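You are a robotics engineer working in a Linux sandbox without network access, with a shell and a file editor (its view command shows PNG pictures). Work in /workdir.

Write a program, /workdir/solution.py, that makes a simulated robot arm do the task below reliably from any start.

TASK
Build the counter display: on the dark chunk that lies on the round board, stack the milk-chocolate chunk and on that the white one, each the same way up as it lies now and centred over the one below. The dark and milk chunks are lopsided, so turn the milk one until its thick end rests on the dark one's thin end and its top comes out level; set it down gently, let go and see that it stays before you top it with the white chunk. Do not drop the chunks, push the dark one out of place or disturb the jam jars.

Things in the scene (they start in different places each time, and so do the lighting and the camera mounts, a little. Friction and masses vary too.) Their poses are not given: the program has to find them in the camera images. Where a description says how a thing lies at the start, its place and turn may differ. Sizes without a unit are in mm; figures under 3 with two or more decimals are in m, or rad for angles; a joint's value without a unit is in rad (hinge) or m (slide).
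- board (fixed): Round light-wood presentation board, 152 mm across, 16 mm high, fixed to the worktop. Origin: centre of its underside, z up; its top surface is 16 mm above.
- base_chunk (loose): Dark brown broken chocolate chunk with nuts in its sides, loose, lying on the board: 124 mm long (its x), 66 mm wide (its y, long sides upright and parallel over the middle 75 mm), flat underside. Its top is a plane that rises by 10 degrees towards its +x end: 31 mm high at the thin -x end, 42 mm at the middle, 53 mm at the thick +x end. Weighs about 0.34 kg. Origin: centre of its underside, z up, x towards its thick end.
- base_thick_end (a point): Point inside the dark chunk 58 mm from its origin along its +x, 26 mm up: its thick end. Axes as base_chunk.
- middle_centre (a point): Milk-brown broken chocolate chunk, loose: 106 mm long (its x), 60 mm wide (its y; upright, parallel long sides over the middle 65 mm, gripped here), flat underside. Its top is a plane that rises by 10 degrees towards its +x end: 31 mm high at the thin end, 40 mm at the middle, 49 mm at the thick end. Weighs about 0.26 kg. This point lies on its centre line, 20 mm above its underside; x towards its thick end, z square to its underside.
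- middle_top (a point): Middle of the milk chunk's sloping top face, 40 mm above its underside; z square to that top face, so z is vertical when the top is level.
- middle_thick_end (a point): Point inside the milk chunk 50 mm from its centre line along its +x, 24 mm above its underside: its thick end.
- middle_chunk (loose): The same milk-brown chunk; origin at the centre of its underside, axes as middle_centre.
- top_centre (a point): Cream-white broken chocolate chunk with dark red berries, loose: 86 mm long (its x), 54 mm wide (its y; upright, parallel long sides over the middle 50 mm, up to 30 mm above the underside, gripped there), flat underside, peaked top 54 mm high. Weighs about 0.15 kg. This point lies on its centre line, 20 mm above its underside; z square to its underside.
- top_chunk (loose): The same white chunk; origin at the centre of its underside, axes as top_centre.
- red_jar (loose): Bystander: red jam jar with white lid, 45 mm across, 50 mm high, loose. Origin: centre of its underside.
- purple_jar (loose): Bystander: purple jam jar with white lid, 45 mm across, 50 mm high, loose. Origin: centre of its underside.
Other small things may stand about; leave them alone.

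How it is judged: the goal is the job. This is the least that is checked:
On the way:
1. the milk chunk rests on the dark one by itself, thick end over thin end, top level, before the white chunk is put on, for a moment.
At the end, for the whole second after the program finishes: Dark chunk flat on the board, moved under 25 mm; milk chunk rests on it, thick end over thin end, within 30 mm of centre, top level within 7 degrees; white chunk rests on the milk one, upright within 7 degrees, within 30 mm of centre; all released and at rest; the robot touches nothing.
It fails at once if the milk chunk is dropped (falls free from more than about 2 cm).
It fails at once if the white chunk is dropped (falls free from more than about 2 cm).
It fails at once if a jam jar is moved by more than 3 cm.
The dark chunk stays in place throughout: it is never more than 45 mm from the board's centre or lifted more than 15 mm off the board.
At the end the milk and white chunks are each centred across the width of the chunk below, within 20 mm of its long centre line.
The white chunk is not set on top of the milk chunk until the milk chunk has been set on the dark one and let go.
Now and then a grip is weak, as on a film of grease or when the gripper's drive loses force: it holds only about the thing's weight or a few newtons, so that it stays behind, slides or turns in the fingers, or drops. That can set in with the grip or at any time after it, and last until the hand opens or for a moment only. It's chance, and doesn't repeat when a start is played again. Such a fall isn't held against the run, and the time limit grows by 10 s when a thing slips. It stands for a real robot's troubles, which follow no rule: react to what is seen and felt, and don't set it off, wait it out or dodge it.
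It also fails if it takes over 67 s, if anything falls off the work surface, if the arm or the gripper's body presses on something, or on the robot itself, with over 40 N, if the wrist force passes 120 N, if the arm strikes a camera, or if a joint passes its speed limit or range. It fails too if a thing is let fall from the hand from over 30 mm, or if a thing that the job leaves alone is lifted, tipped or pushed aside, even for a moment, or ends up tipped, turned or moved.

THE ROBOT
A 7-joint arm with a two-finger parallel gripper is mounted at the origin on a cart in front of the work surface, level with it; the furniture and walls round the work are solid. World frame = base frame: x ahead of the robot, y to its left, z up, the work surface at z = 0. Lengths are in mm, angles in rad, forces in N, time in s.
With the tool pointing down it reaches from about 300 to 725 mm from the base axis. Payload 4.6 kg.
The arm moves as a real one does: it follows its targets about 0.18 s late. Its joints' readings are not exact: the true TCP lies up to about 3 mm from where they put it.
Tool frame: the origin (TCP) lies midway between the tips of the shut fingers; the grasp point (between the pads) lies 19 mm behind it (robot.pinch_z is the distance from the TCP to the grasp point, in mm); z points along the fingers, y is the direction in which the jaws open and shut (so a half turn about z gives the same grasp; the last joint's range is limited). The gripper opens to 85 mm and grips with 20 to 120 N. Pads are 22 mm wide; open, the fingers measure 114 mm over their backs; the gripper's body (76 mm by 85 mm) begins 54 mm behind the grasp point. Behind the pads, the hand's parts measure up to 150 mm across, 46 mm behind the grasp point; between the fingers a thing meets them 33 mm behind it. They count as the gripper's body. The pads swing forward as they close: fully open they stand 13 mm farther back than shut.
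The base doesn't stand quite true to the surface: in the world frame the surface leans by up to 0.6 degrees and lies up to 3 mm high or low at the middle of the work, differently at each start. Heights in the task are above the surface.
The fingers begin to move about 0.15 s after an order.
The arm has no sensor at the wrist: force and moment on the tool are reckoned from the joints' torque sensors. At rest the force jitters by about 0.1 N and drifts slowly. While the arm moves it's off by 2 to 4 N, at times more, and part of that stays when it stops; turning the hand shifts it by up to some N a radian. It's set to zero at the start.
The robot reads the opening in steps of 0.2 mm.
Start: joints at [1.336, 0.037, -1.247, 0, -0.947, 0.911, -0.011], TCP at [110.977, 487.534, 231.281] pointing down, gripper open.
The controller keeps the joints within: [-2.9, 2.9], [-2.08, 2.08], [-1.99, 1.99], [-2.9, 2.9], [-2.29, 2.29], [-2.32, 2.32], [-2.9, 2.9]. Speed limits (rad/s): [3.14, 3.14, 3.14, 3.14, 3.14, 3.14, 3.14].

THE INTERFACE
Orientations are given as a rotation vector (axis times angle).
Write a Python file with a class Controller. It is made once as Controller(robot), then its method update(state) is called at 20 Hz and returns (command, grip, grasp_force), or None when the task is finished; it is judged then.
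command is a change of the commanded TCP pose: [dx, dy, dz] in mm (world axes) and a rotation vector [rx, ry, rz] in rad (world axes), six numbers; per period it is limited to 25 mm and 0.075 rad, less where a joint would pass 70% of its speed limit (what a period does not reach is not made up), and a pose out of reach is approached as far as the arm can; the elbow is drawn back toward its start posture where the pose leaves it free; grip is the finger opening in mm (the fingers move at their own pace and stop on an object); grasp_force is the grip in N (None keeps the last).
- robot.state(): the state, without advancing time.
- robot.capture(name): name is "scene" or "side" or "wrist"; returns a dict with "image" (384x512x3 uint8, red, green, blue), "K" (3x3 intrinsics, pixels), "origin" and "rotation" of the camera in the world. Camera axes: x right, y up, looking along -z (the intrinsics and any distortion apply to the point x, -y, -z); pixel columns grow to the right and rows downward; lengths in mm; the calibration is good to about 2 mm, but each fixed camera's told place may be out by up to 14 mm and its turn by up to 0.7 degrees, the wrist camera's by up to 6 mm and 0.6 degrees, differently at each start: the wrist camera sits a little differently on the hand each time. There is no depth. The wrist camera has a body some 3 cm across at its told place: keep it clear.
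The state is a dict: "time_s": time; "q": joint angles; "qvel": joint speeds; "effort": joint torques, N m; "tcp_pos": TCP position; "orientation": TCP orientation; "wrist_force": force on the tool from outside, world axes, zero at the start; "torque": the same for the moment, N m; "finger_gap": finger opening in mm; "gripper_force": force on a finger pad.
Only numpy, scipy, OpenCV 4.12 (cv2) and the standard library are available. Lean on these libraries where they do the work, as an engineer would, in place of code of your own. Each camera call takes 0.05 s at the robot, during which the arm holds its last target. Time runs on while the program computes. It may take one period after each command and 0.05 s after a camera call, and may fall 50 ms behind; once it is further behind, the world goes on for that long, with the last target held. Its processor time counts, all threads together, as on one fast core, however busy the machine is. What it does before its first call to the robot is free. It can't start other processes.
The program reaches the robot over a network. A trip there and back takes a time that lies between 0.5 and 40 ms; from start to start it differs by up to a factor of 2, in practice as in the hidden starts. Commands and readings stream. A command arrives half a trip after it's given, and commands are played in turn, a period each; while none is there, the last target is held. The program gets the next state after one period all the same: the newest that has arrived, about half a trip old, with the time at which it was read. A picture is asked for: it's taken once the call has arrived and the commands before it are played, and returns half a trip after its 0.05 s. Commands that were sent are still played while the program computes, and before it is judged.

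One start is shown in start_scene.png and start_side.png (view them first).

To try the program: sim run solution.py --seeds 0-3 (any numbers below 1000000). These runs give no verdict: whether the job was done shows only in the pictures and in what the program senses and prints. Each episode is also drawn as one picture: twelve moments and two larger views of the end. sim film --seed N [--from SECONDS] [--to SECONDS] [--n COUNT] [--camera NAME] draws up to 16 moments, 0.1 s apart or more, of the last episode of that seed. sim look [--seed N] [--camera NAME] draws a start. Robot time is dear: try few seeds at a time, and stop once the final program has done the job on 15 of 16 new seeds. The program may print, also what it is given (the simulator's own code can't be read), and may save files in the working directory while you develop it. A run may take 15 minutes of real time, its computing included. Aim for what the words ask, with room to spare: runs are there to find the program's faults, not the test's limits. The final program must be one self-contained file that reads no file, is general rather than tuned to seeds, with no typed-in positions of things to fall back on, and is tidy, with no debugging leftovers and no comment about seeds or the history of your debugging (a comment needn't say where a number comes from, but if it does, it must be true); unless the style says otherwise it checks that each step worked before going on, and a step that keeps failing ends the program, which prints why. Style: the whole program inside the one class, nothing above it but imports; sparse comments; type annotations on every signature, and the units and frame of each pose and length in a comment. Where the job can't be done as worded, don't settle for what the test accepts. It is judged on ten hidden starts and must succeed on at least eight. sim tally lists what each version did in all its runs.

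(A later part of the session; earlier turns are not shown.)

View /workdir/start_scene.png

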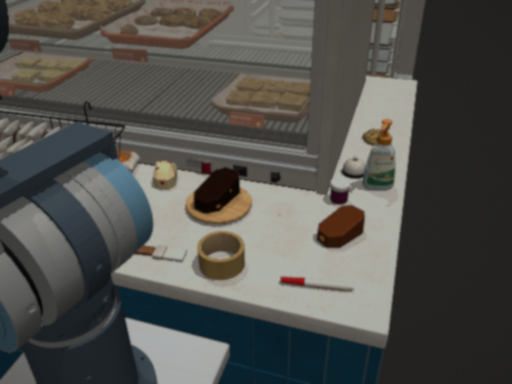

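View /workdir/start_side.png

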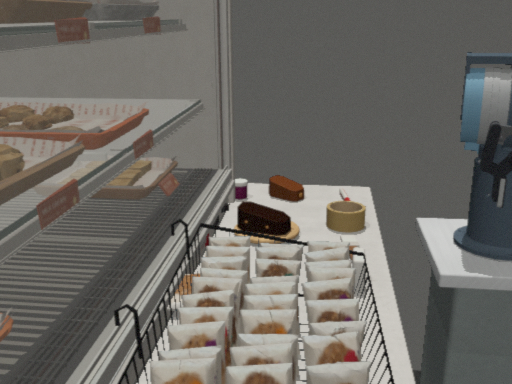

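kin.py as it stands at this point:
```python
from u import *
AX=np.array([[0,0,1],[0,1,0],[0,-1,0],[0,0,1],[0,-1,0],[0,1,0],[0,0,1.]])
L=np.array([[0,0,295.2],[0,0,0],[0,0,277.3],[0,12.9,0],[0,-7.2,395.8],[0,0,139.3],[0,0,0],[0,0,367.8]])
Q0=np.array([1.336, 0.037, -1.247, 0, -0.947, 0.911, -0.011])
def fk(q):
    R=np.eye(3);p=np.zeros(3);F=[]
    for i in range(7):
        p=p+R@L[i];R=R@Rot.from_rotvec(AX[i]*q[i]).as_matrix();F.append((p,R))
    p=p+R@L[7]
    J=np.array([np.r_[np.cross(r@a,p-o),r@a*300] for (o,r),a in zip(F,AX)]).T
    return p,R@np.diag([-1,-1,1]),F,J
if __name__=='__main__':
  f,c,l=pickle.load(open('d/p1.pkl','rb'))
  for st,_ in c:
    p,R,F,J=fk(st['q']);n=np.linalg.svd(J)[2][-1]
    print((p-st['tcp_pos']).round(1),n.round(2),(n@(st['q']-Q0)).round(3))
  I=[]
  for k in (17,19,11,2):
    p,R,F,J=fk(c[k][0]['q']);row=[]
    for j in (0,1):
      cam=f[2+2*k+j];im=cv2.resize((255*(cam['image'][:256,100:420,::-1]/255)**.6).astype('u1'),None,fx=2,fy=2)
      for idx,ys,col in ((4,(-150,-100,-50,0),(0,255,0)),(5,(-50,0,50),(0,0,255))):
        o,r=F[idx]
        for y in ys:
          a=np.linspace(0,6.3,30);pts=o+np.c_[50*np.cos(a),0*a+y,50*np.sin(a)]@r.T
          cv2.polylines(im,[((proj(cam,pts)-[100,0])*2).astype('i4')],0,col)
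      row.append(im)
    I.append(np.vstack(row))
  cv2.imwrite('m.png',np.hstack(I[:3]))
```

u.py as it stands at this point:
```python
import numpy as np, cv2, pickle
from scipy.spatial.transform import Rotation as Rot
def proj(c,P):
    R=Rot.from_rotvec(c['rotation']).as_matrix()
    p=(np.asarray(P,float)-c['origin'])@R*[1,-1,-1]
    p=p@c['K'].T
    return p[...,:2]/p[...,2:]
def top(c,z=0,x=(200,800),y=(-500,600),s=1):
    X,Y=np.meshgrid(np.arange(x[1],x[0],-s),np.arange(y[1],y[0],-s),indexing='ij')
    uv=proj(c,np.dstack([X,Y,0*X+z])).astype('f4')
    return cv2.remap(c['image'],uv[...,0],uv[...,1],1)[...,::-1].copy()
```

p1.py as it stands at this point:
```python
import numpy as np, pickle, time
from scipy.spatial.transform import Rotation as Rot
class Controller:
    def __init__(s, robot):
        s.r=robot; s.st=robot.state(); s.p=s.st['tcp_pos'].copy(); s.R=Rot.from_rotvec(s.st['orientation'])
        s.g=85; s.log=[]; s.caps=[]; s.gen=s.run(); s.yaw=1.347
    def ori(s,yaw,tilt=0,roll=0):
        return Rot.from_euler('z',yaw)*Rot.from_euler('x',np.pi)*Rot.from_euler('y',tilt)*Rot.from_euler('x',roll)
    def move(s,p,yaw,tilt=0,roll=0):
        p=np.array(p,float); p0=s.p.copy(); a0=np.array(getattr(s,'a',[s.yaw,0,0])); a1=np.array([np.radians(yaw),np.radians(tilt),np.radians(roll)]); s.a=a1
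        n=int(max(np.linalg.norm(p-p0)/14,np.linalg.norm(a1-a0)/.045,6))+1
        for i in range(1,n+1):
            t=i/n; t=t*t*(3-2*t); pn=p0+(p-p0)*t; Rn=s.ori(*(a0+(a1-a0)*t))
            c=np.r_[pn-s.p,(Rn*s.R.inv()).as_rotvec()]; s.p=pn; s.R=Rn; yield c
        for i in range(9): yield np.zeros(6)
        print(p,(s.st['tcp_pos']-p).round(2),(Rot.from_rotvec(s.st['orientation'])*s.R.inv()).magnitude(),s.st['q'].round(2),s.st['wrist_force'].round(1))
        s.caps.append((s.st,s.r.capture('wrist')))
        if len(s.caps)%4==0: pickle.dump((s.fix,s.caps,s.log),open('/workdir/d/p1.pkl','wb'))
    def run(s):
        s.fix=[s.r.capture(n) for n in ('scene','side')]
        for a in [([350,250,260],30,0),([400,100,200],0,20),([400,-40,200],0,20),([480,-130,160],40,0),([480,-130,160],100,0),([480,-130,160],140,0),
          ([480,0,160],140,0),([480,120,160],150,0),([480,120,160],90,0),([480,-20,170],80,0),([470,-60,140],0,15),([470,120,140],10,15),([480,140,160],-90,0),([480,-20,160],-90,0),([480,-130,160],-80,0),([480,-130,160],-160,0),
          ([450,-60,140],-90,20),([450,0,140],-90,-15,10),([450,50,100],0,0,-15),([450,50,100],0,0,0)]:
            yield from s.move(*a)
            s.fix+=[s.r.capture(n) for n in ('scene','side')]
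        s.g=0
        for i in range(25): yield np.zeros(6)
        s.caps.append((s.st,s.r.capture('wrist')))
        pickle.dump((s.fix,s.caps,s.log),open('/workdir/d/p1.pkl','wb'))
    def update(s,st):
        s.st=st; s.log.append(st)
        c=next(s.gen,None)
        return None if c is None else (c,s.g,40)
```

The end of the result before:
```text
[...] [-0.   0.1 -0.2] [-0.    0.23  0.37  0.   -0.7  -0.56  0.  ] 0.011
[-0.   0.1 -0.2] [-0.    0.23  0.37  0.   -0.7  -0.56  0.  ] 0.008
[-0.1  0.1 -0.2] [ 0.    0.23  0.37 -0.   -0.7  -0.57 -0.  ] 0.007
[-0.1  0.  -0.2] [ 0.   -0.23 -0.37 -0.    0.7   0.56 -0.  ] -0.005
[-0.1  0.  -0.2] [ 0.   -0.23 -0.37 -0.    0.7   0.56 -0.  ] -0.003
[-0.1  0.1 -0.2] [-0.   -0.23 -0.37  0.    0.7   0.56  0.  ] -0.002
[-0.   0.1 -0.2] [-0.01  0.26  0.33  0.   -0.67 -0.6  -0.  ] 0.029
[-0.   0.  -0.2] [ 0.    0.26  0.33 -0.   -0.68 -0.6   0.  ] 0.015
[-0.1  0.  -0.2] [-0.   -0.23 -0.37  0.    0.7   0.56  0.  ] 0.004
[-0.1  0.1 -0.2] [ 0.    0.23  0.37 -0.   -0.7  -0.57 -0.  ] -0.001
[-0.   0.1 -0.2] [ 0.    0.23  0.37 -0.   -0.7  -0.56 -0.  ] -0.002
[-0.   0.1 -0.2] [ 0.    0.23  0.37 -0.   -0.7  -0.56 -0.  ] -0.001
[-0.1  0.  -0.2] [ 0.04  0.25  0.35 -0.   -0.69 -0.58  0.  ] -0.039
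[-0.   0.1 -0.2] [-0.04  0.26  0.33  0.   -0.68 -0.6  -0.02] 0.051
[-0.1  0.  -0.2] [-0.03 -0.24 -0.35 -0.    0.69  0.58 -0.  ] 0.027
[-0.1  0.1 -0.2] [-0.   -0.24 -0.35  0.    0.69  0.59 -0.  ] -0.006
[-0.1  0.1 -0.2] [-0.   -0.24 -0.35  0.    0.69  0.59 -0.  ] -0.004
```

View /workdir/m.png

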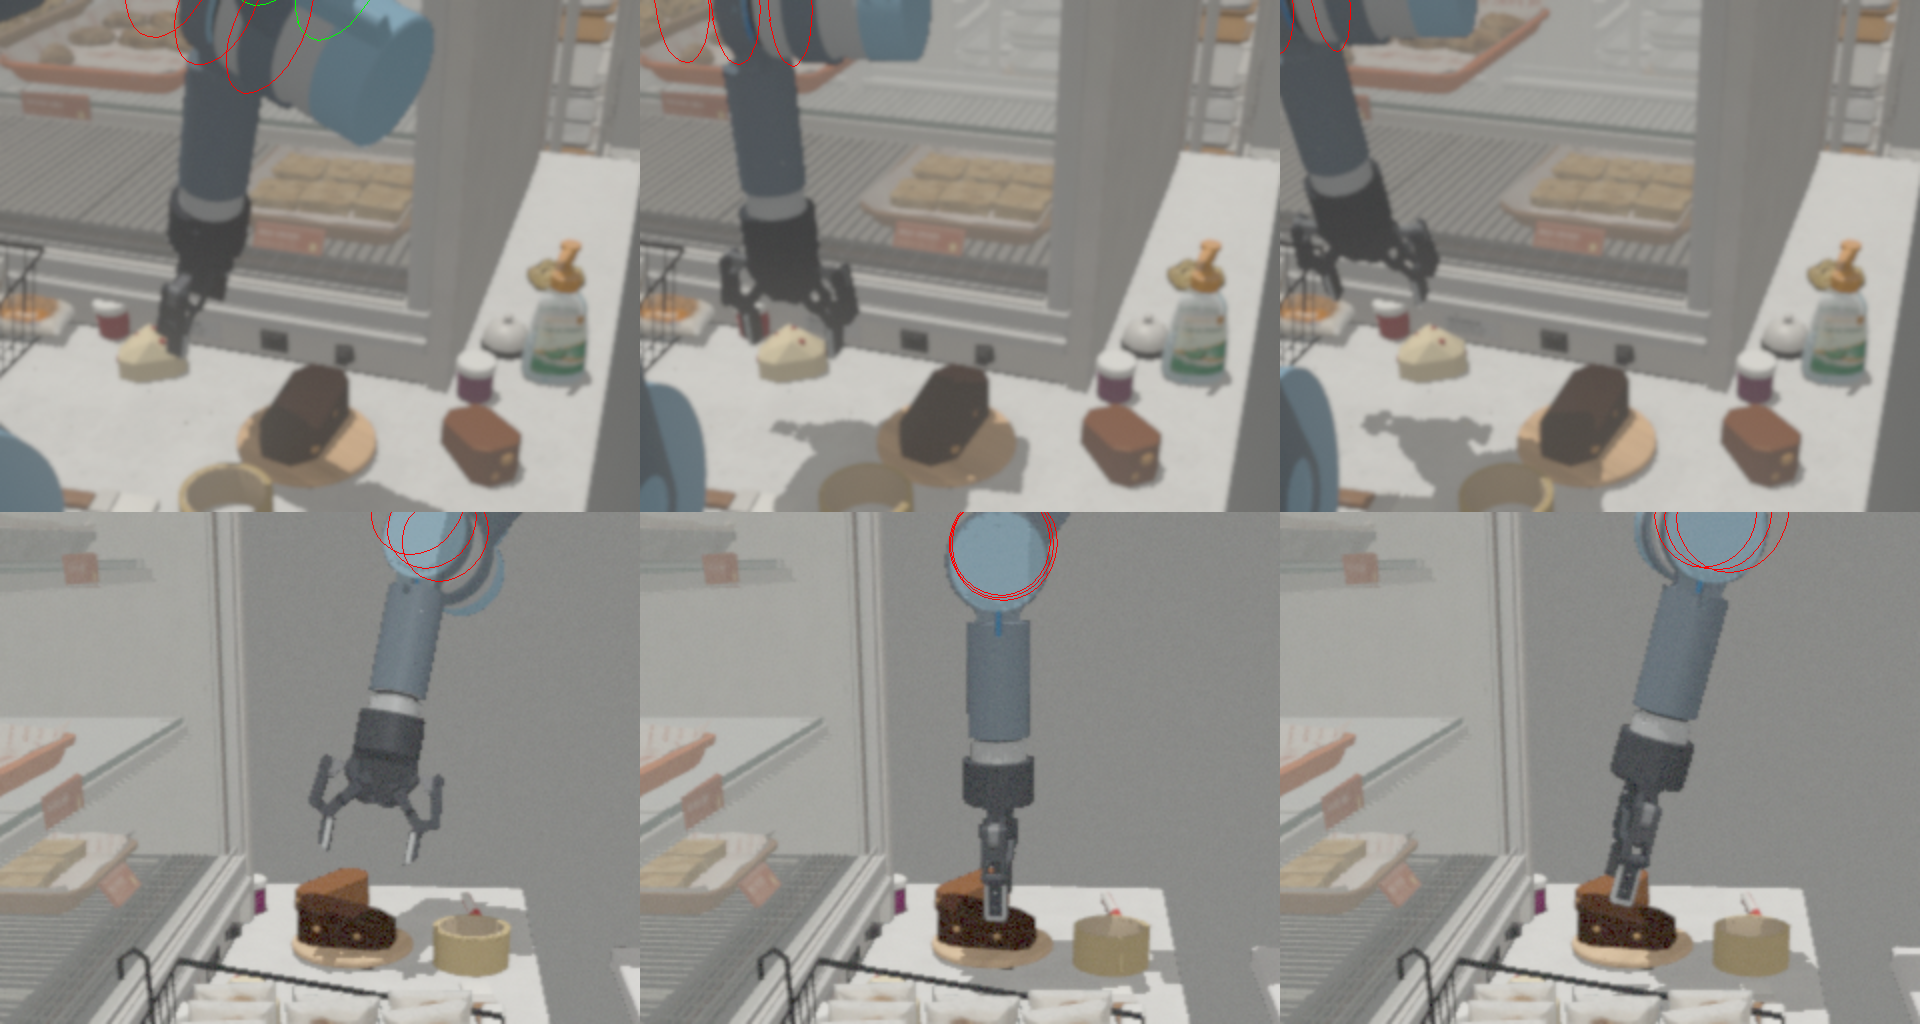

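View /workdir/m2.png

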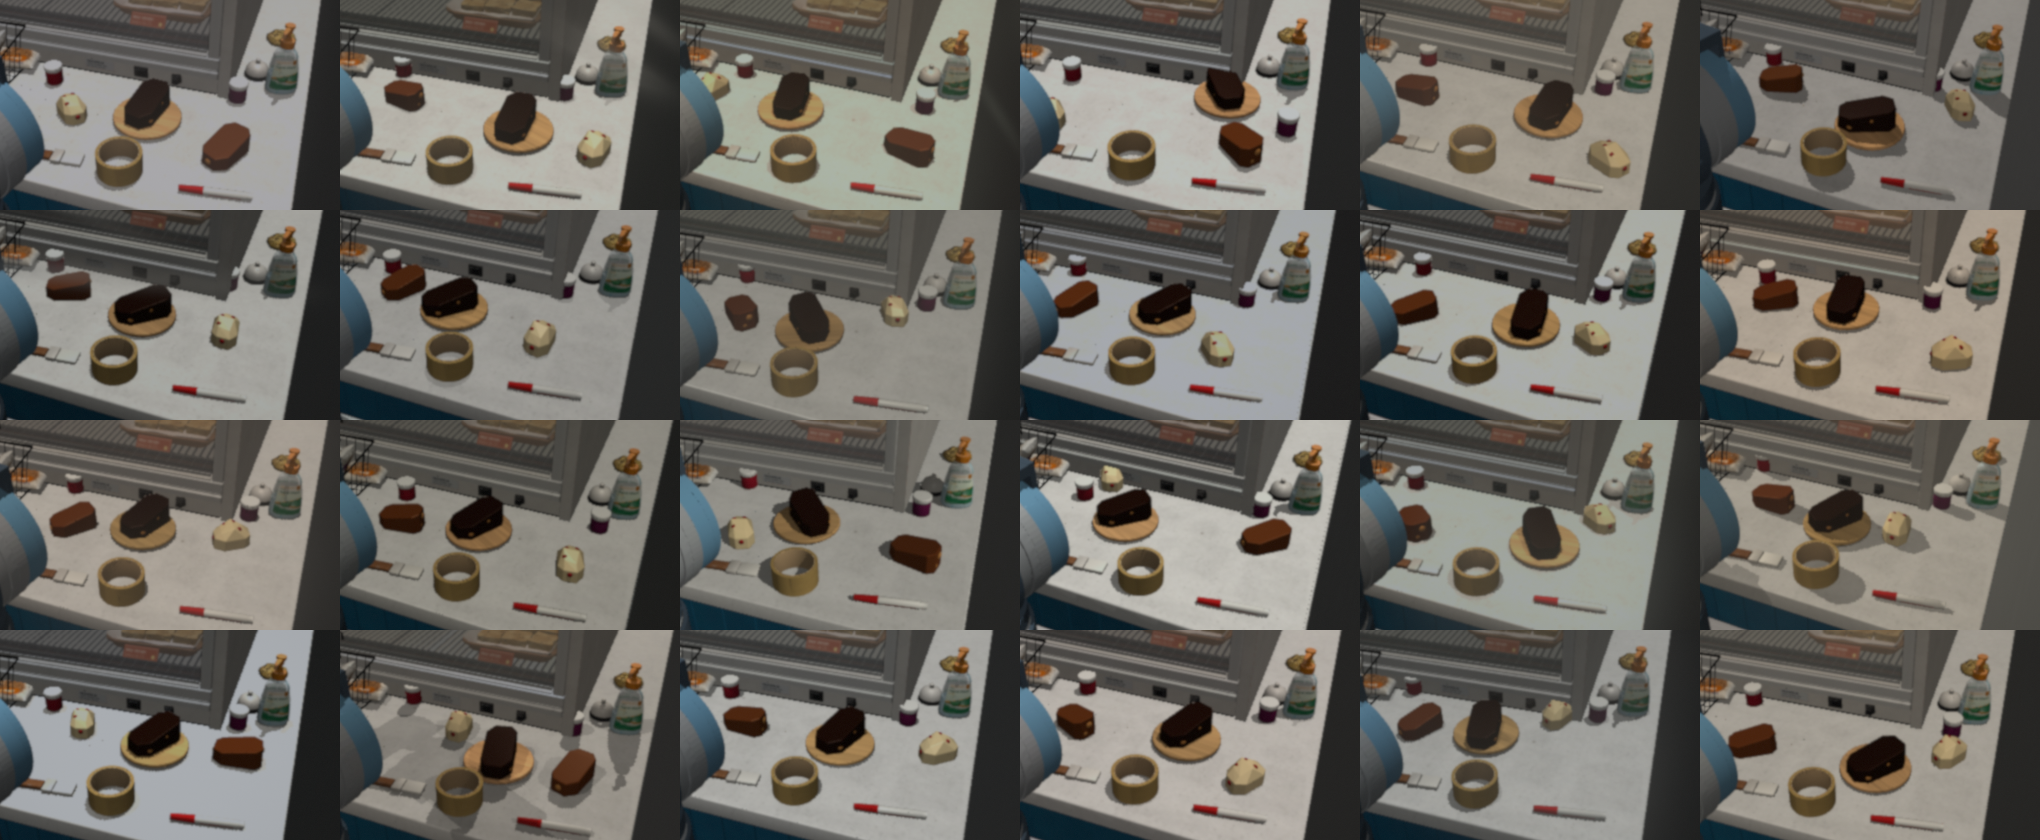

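```bash
cd /workdir; cat >> kin.py <<'E'
def ori(yaw,tilt=0,roll=0): return (Rot.from_euler('z',yaw,degrees=1)*Rot.from_euler('x',np.pi)*Rot.from_euler('y',tilt,degrees=1)*Rot.from_euler('x',roll,degrees=1)).as_matrix()
def ik(p,R,q):
    q=np.array(q,float)
    for i in range(40):
        p1,R1,F,J=fk(q);e=np.r_[p-p1,300*Rot.from_matrix(R@R1.T).as_rotvec()];Ji=np.linalg.pinv(J)
        d=Ji@e+.5*(np.eye(7)-Ji@J)@(Q0-q);q+=d/max(1,abs(d).max()/.3)
    return q
E
python3 -c "
from kin import *
f,c,l=pickle.load(open('d/p1.pkl','rb'))
I=[]
for k in (17,19,11,18):
    p,R,F,J=fk(c[k][0]['q']);row=[]
    for j in (0,1):
      cam=f[2+2*k+j];im=cv2.resize((255*(cam['image'][:110,150:350,::-1]/255)**.6).astype('u1'),None,fx=2.5,fy=2.5)
      o,r=F[5]
      for y in (-175,-150,35):
          a=np.linspace(0,6.3,30);pts=o+np.c_[50*np.cos(a),0*a+y,50*np.sin(a)]@r.T
          cv2.polylines(im,[((proj(cam,pts)-[150,0])*2.5).astype('i4')],0,(0,0,255))
      row.append(im)
    I.append(np.vstack(row))
T=[]
for k in (3,15,5):
  t=top(c[k][1],x=(350,750),y=(-500,160))
  for x in range(400,750,100): cv2.line(t,(0,750-x),(1100,750-x),(0,255,0));cv2.putText(t,str(x),(0,750-x),0,.5,(0,255,255))
  for y in range(-400,160,100): cv2.line(t,(160-y,0),(160-y,600),(0,255,0));cv2.putText(t,str(y),(160-y,15),0,.5,(0,255,255))
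  T.append(t)
T=np.hstack(T)
cv2.imwrite('m.png',np.vstack([np.hstack(I)[:,:1980],T]))
for t in (.35,.4,.45,.5):
  q=ik(np.array([400,-200,220])*(1-t)+t*np.array([480,-230,160]),ori(90*t,25*(1-t)),[-0.83,-0.59,-1.83,0.32,-1.17,0.43,-0.77])
  o,r=fk(q)[2][5];a=np.linspace(0,6.3,30);print(t,q.round(2),(o+np.c_[50*np.cos(a),0*a-175,50*np.sin(a)]@r.T).min(0))
"
```

View /workdir/m.png

```text
0.35 [-0.75 -0.22 -1.59  0.27 -0.94  0.74 -1.25] [ 193.64742863 -427.68365586  457.4468439 ]
0.4 [-0.72 -0.17 -1.55  0.26 -0.94  0.76 -1.31] [ 209.47086417 -432.86780834  459.08986063]
0.45 [-0.7  -0.12 -1.51  0.24 -0.93  0.78 -1.37] [ 225.33321503 -436.7791361   460.87553864]
0.5 [-0.68 -0.08 -1.47  0.22 -0.93  0.8  -1.43] [ 241.06328604 -439.38332512  462.7576878 ]
```

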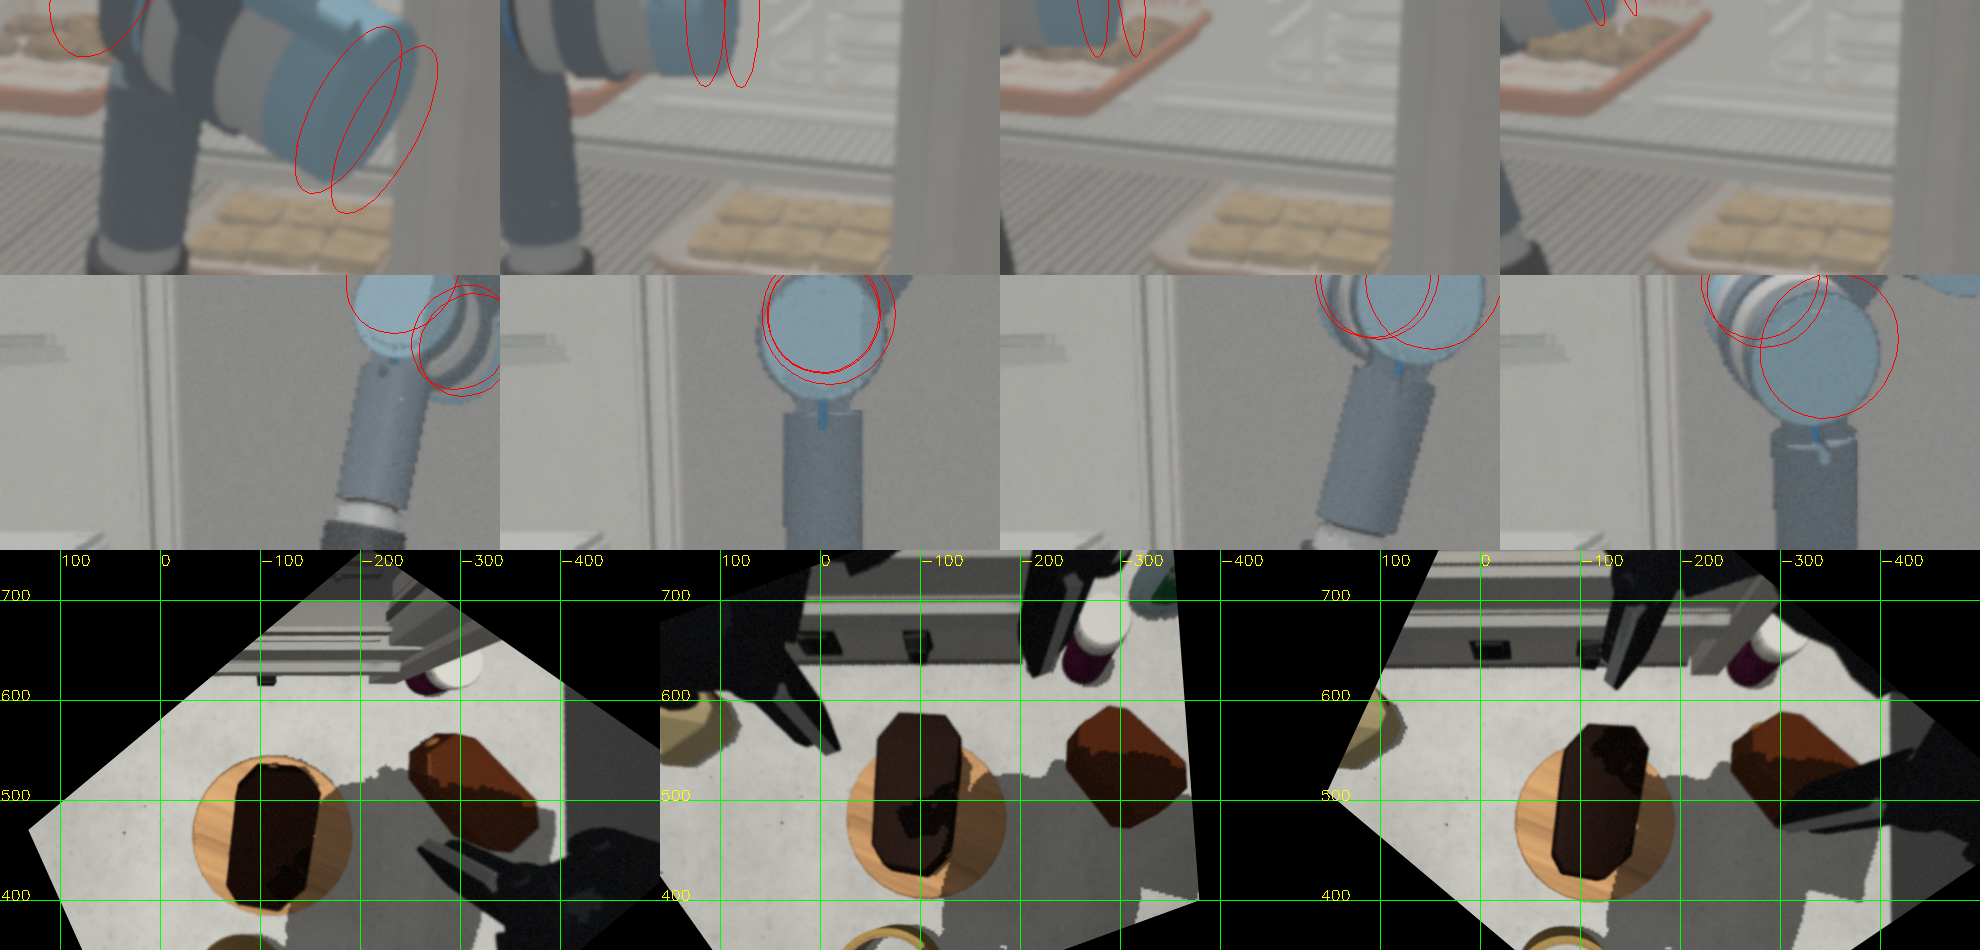

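```bash
cd /workdir; python3 -c "
from u import *
f,c,l=pickle.load(open('d/p1.pkl','rb'))
def crop(k,P,r):
  cam=c[k][1];u=proj(cam,P);d=np.linalg.norm(cam['origin']-P);s=200/(r*302/d)
  M=np.array([[s,0,200-s*u[0]],[0,s,200-s*u[1]]]);return cv2.warpAffine((255*(cam['image'][...,::-1]/255)**.55).astype('u1'),M,(400,400),flags=cv2.INTER_CUBIC)
R=[[crop(k,np.array([470,-105,45]),90) for k in (1,3,5,14,18)],[crop(k,np.array([510,-290,20]),85) for k in (2,3,4,11,15)],[crop(k,np.array([565,130,25]),65) for k in (1,6,7,8,11)],[crop(k,np.array([565,130,25]),65) for k in (2,12,13,17,19)]]
cv2.imwrite('m.png',np.vstack([np.hstack(r) for r in R]))"
```

View /workdir/m.png

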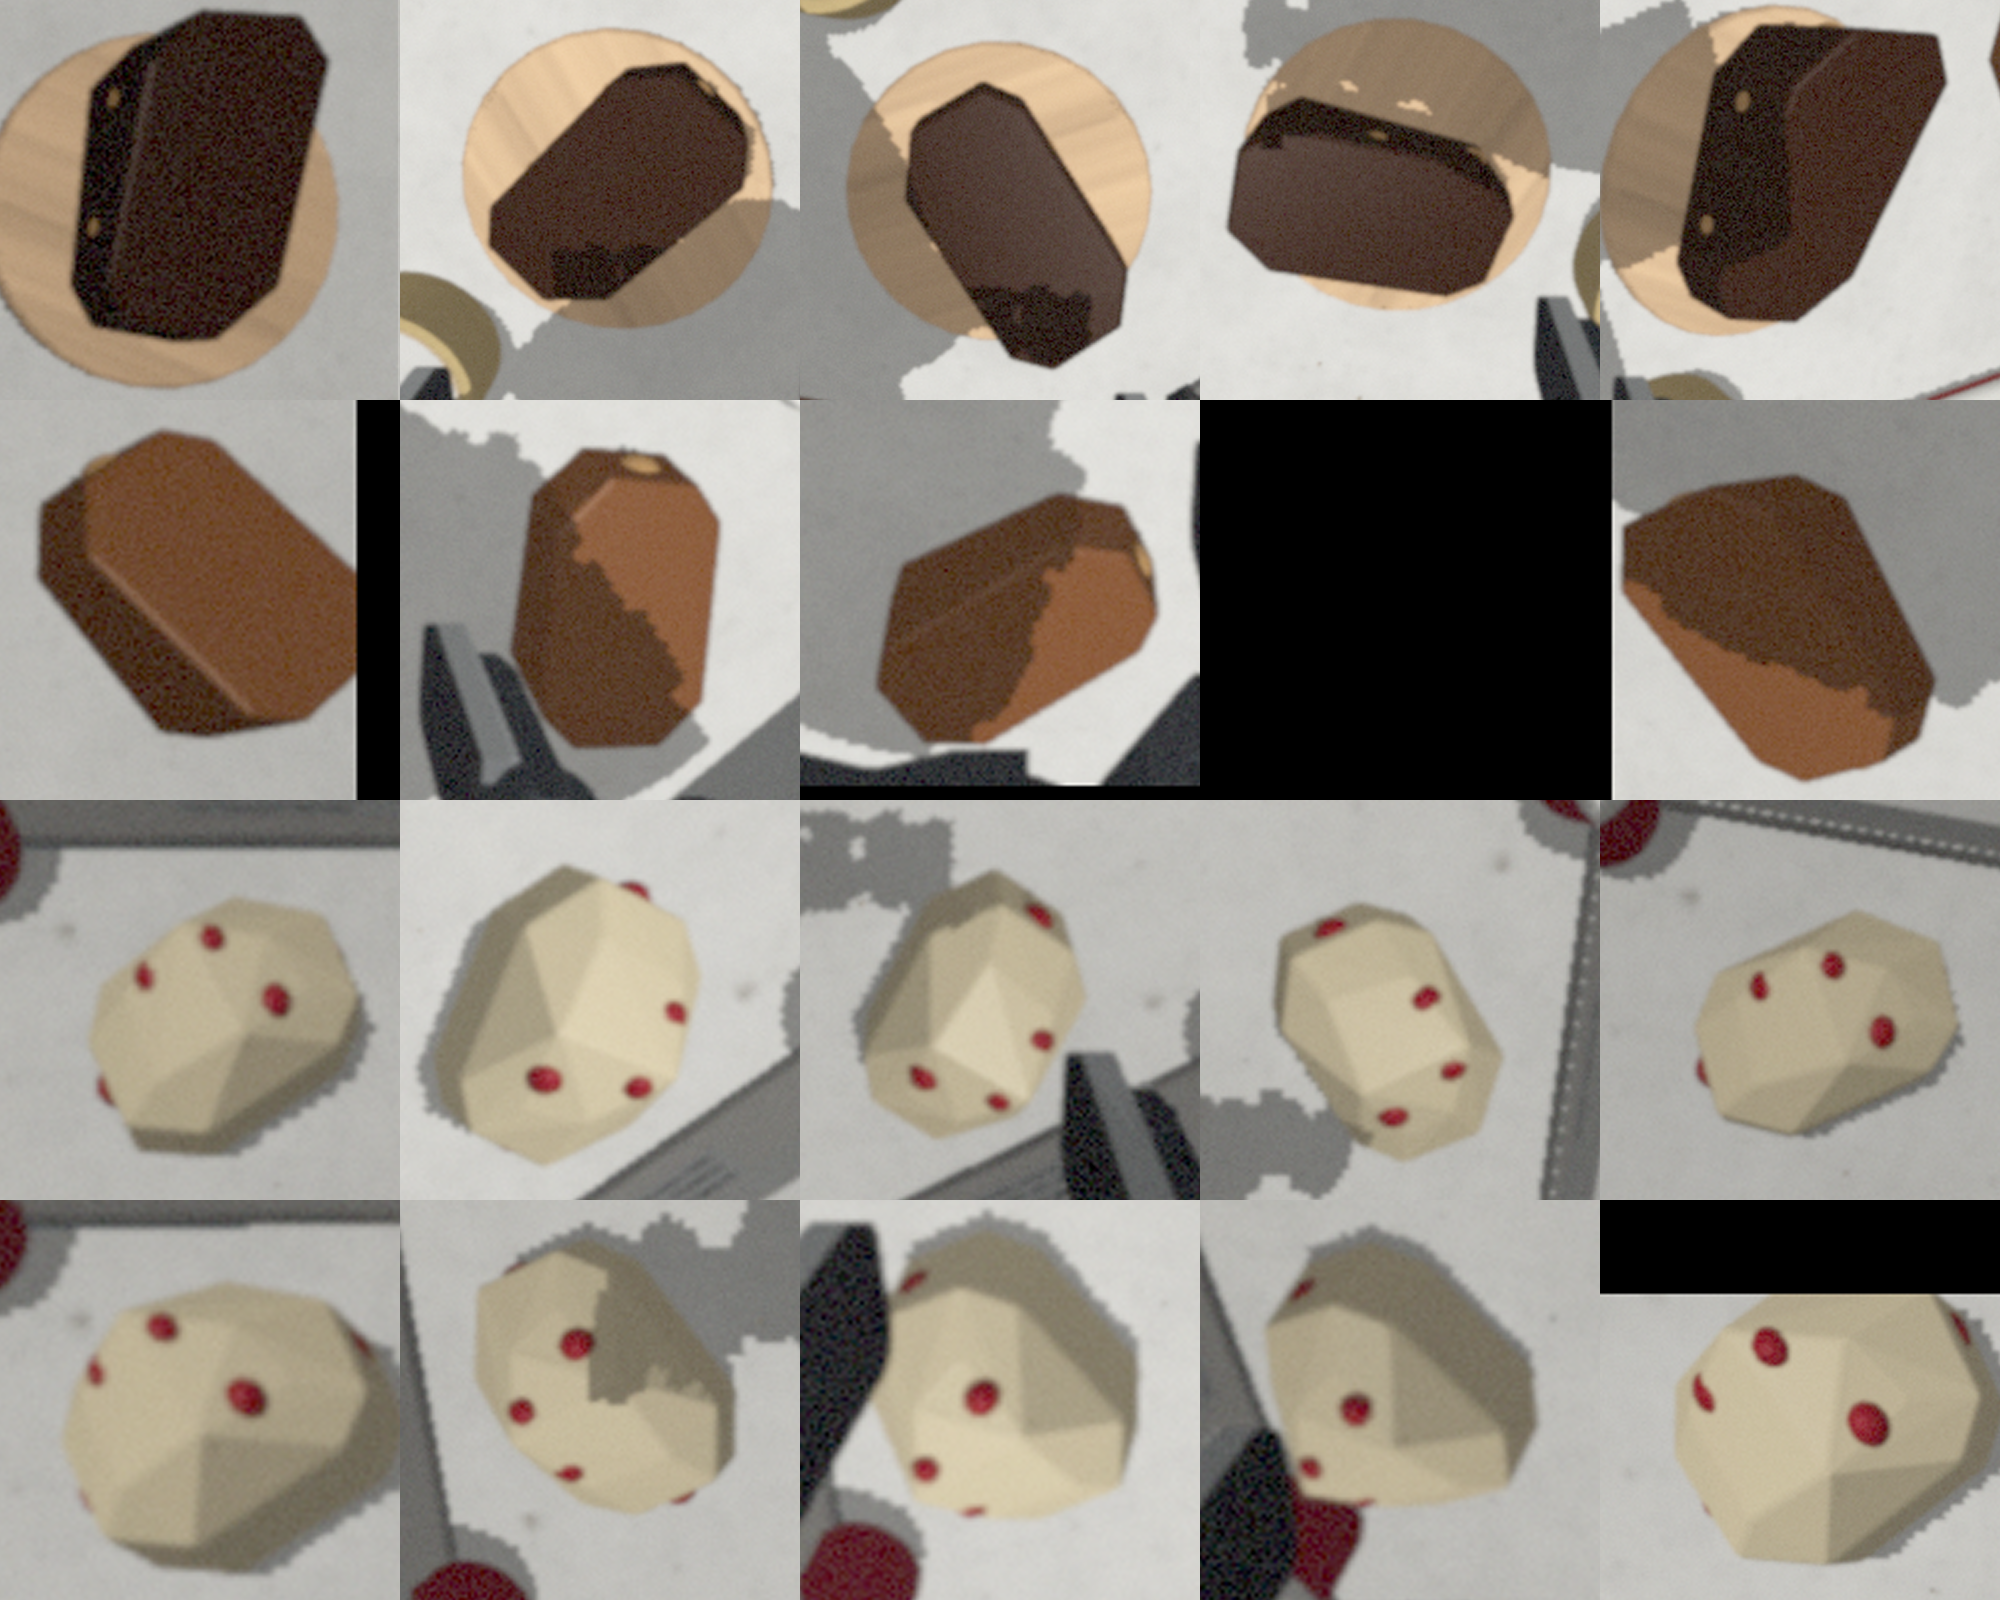

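```bash
cd /workdir; python3 - <<'E'
s=open('p1.py').read()
a=s.index("    def run(s)"); b=s.index("    def update")
s=s[:a]+'''    def run(s):
        s.fix=[]
        for a in [([460,170,210],75,0),([470,-110,210],75,0),([430,-120,200],0,18),([450,60,200],-55,8)]:
            yield from s.move(*a)
        s.fix=[s.r.capture(n) for n in ('scene','side')]
        pickle.dump((s.fix,s.caps,s.log),open('/workdir/d/s_%d.pkl'%len(os.listdir('/workdir/d')),'wb'))
'''+s[b:]
s=s.replace("import numpy as np,","import numpy as np, os,").replace("        if len(s.caps)%4==0","        if 0").replace("        print(p,","        if 0:print(p,")
open('p2.py','w').write(s)
E
for s in 1 8 9 14 21 25 28; do sim run p2.py --seeds $s | head -2; done; ls d; python3 -c "
from u import *
import glob
R=[]
for n in sorted(glob.glob('d/s_*')):
  f,c,l=pickle.load(open(n,'rb'));R.append(np.hstack([x[1]['image'][...,::-1] for x in c]))
cv2.imwrite('m.png',cv2.resize(np.vstack(R),None,fx=.72,fy=.72,interpolation=3))"
```

View /workdir/m.png

```text
seed 1: ran (8.87 s)
  peaks (forces smoothed over 0.04 s; joint_speed as a share of its limit): {'wrist_N': 1.07, 'joint_speed': 0.68}
seed 8: ran (8.91 s)
  peaks (forces smoothed over 0.04 s; joint_speed as a share of its limit): {'wrist_N': 1.08, 'joint_speed': 0.68}
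seed 9: ran (8.96 s)
  peaks (forces smoothed over 0.04 s; joint_speed as a share of its limit): {'wrist_N': 1.08, 'joint_speed': 0.68}
seed 14: ran (8.87 s)
  peaks (forces smoothed over 0.04 s; joint_speed as a share of its limit): {'wrist_N': 1.08, 'joint_speed': 0.68}
seed 21: ran (8.92 s)
  peaks (forces smoothed over 0.04 s; joint_speed as a share of its limit): {'wrist_N': 1.08, 'joint_speed': 0.68}
seed 25: ran (8.93 s)
  peaks (forces smoothed over 0.04 s; joint_speed as a share of its limit): {'wrist_N': 1.08, 'joint_speed': 0.68}
seed 28: ran (8.93 s)
  peaks (forces smoothed over 0.04 s; joint_speed as a share of its limit): {'wrist_N': 1.08, 'joint_speed': 0.68}
p0.pkl
p1.pkl
s_2.pkl
s_3.pkl
s_4.pkl
s_5.pkl
s_6.pkl
s_7.pkl
s_8.pkl
```

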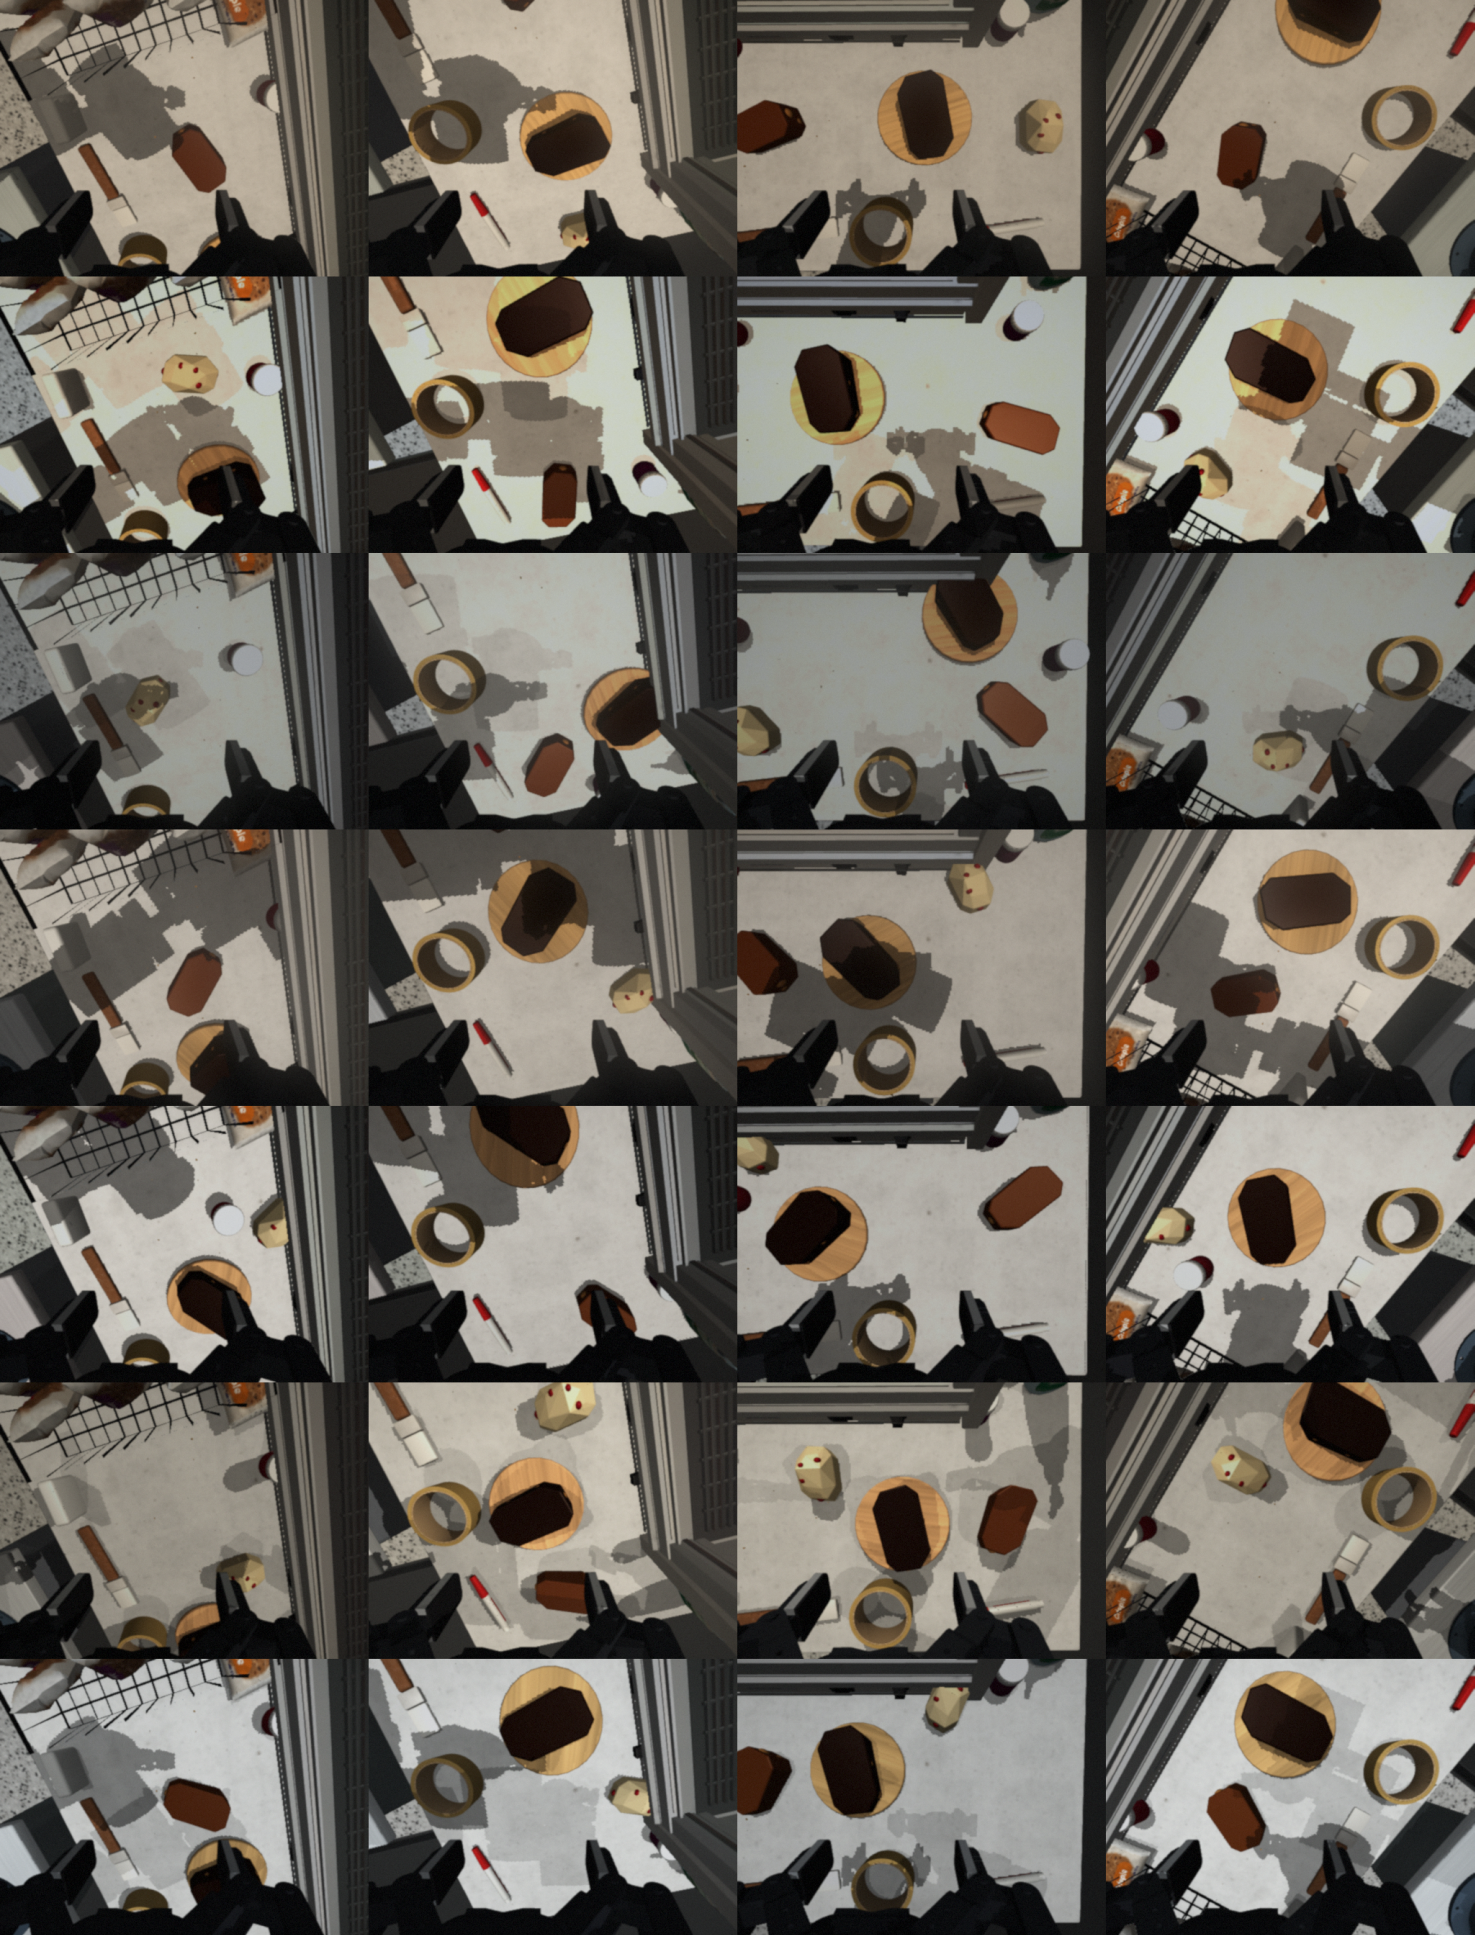

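```bash
cd /workdir; python3 - <<'E'
s=open('p1.py').read()
a=s.index("    def run(s)"); b=s.index("    def update")
s=s[:a]+'''    def touch(s,d,n):
        d=np.array(d,float);F=[]
        for i in range(n):
            s.p=s.p+d; yield np.r_[d,0,0,0]
            F.append(s.st['wrist_force'])
            if i>8 and np.linalg.norm(F[-1]-F[-5])>5: break
        print('touch',i<n-1,s.st['tcp_pos'].round(1),(F[-1]-F[-5]).round(1))
        for i in range(4):
            s.p=s.p-4*d; yield np.r_[-4*d,0,0,0]
    def run(s):
        s.g=0
        yield from s.move([460,170,210],30,0)
        for y,z in [(20,20),(20,55),(20,90),(20,130),(20,250),(-215,130),(-215,250)]:
            yield from s.move([600,y,z+(60 if z==20 else 0)],0 if y>0 else -20,40)
            if z==20: yield from s.move([600,y,z],0,40)
            yield from s.touch([1.3,0,0],62)
'''+s[b:]
s=s.replace("        if len(s.caps)%4==0","        if 0").replace("        print(p,","        if 0:print(p,")
open('p3.py','w').write(s)
E
sim run p3.py --seeds 0
python3 -c "
from u import *
f,c,l=pickle.load(open('d/p1.pkl','rb'))
X,Z=np.meshgrid(np.arange(590,720,.2),np.arange(170,-10,-.2))
acc=[]
for k in range(1,20):
  cam=c[k][1];V=[]
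  for y in np.arange(20,100,8):
    uv=proj(cam,np.dstack([X,0*X+y,Z])).astype('f4')
    g=cv2.cvtColor(cam['image'],7).astype('f4');g[255:]=np.nan
    V.append(cv2.remap(np.log(g+5),uv[...,0],uv[...,1],1,borderValue=np.nan))
  V=np.nanmean(V,0);V=cv2.GaussianBlur(V,(0,0),2);acc.append(np.minimum(np.hypot(*np.gradient(V)),.05))
a=np.nan_to_num(np.nanmean(acc,0));im=cv2.cvtColor(np.clip(a*9000,0,255).astype('u1'),8)
for x in range(600,720,20): cv2.line(im,((x-590)*5,0),((x-590)*5,900),(0,120,0));cv2.putText(im,str(x),((x-590)*5,15),0,.5,(0,255,255))
for z in range(0,170,20): cv2.line(im,(0,(170-z)*5),(650,(170-z)*5),(0,120,0));cv2.putText(im,str(z),(0,(170-z)*5),0,.5,(0,255,255))
cv2.imwrite('m.png',im)" 2>/dev/null
```

View /workdir/m.png

```text
seed 0: ran (35.33 s)
  peaks (forces smoothed over 0.04 s; joint_speed as a share of its limit): {'wrist_N': 1.48, 'joint_speed': 0.63}
  printed:
    touch False [673.5  22.4  22. ] [ 0.3  0.3 -0.3]
    touch False [673.5  22.4  57. ] [ 0.7  0.  -0.2]
    touch False [673.5  22.3  92. ] [0.2 0.1 0.1]
    touch False [673.5  22.3 132. ] [-0.3 -0.9 -0.6]
    touch False [673.5  22.3 252. ] [-0.9  1.7 -0.2]
    touch False [ 673.5 -212.7  132. ] [ 0.1  0.2 -0.2]
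    touch False [ 673.5 -212.7  252. ] [ 0.1  0.5 -0. ]
seed 0 drawn, picture: /workdir/pics/film_12_0.png
1 run
```

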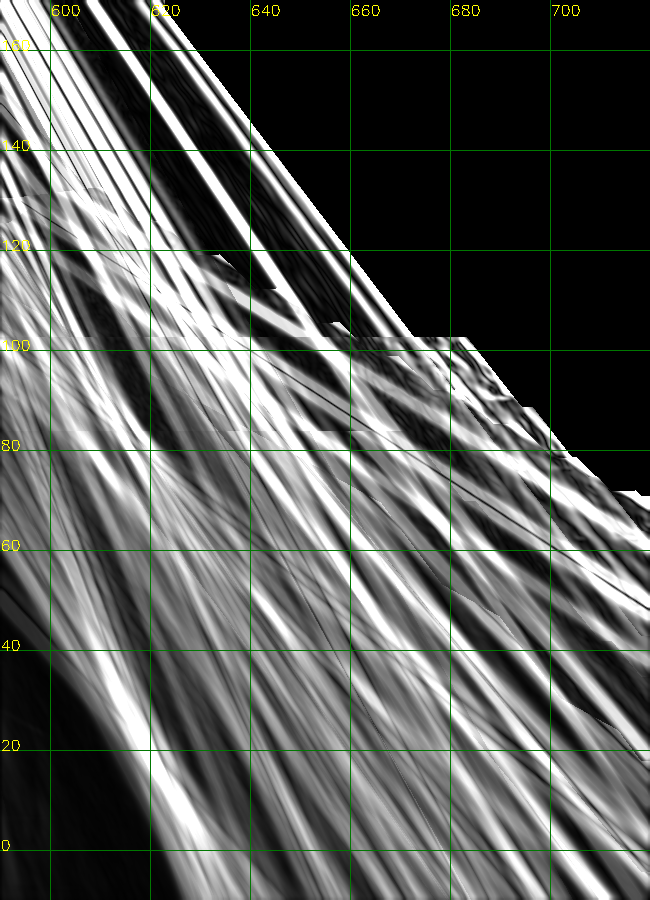

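View /workdir/pics/film_12_0.png

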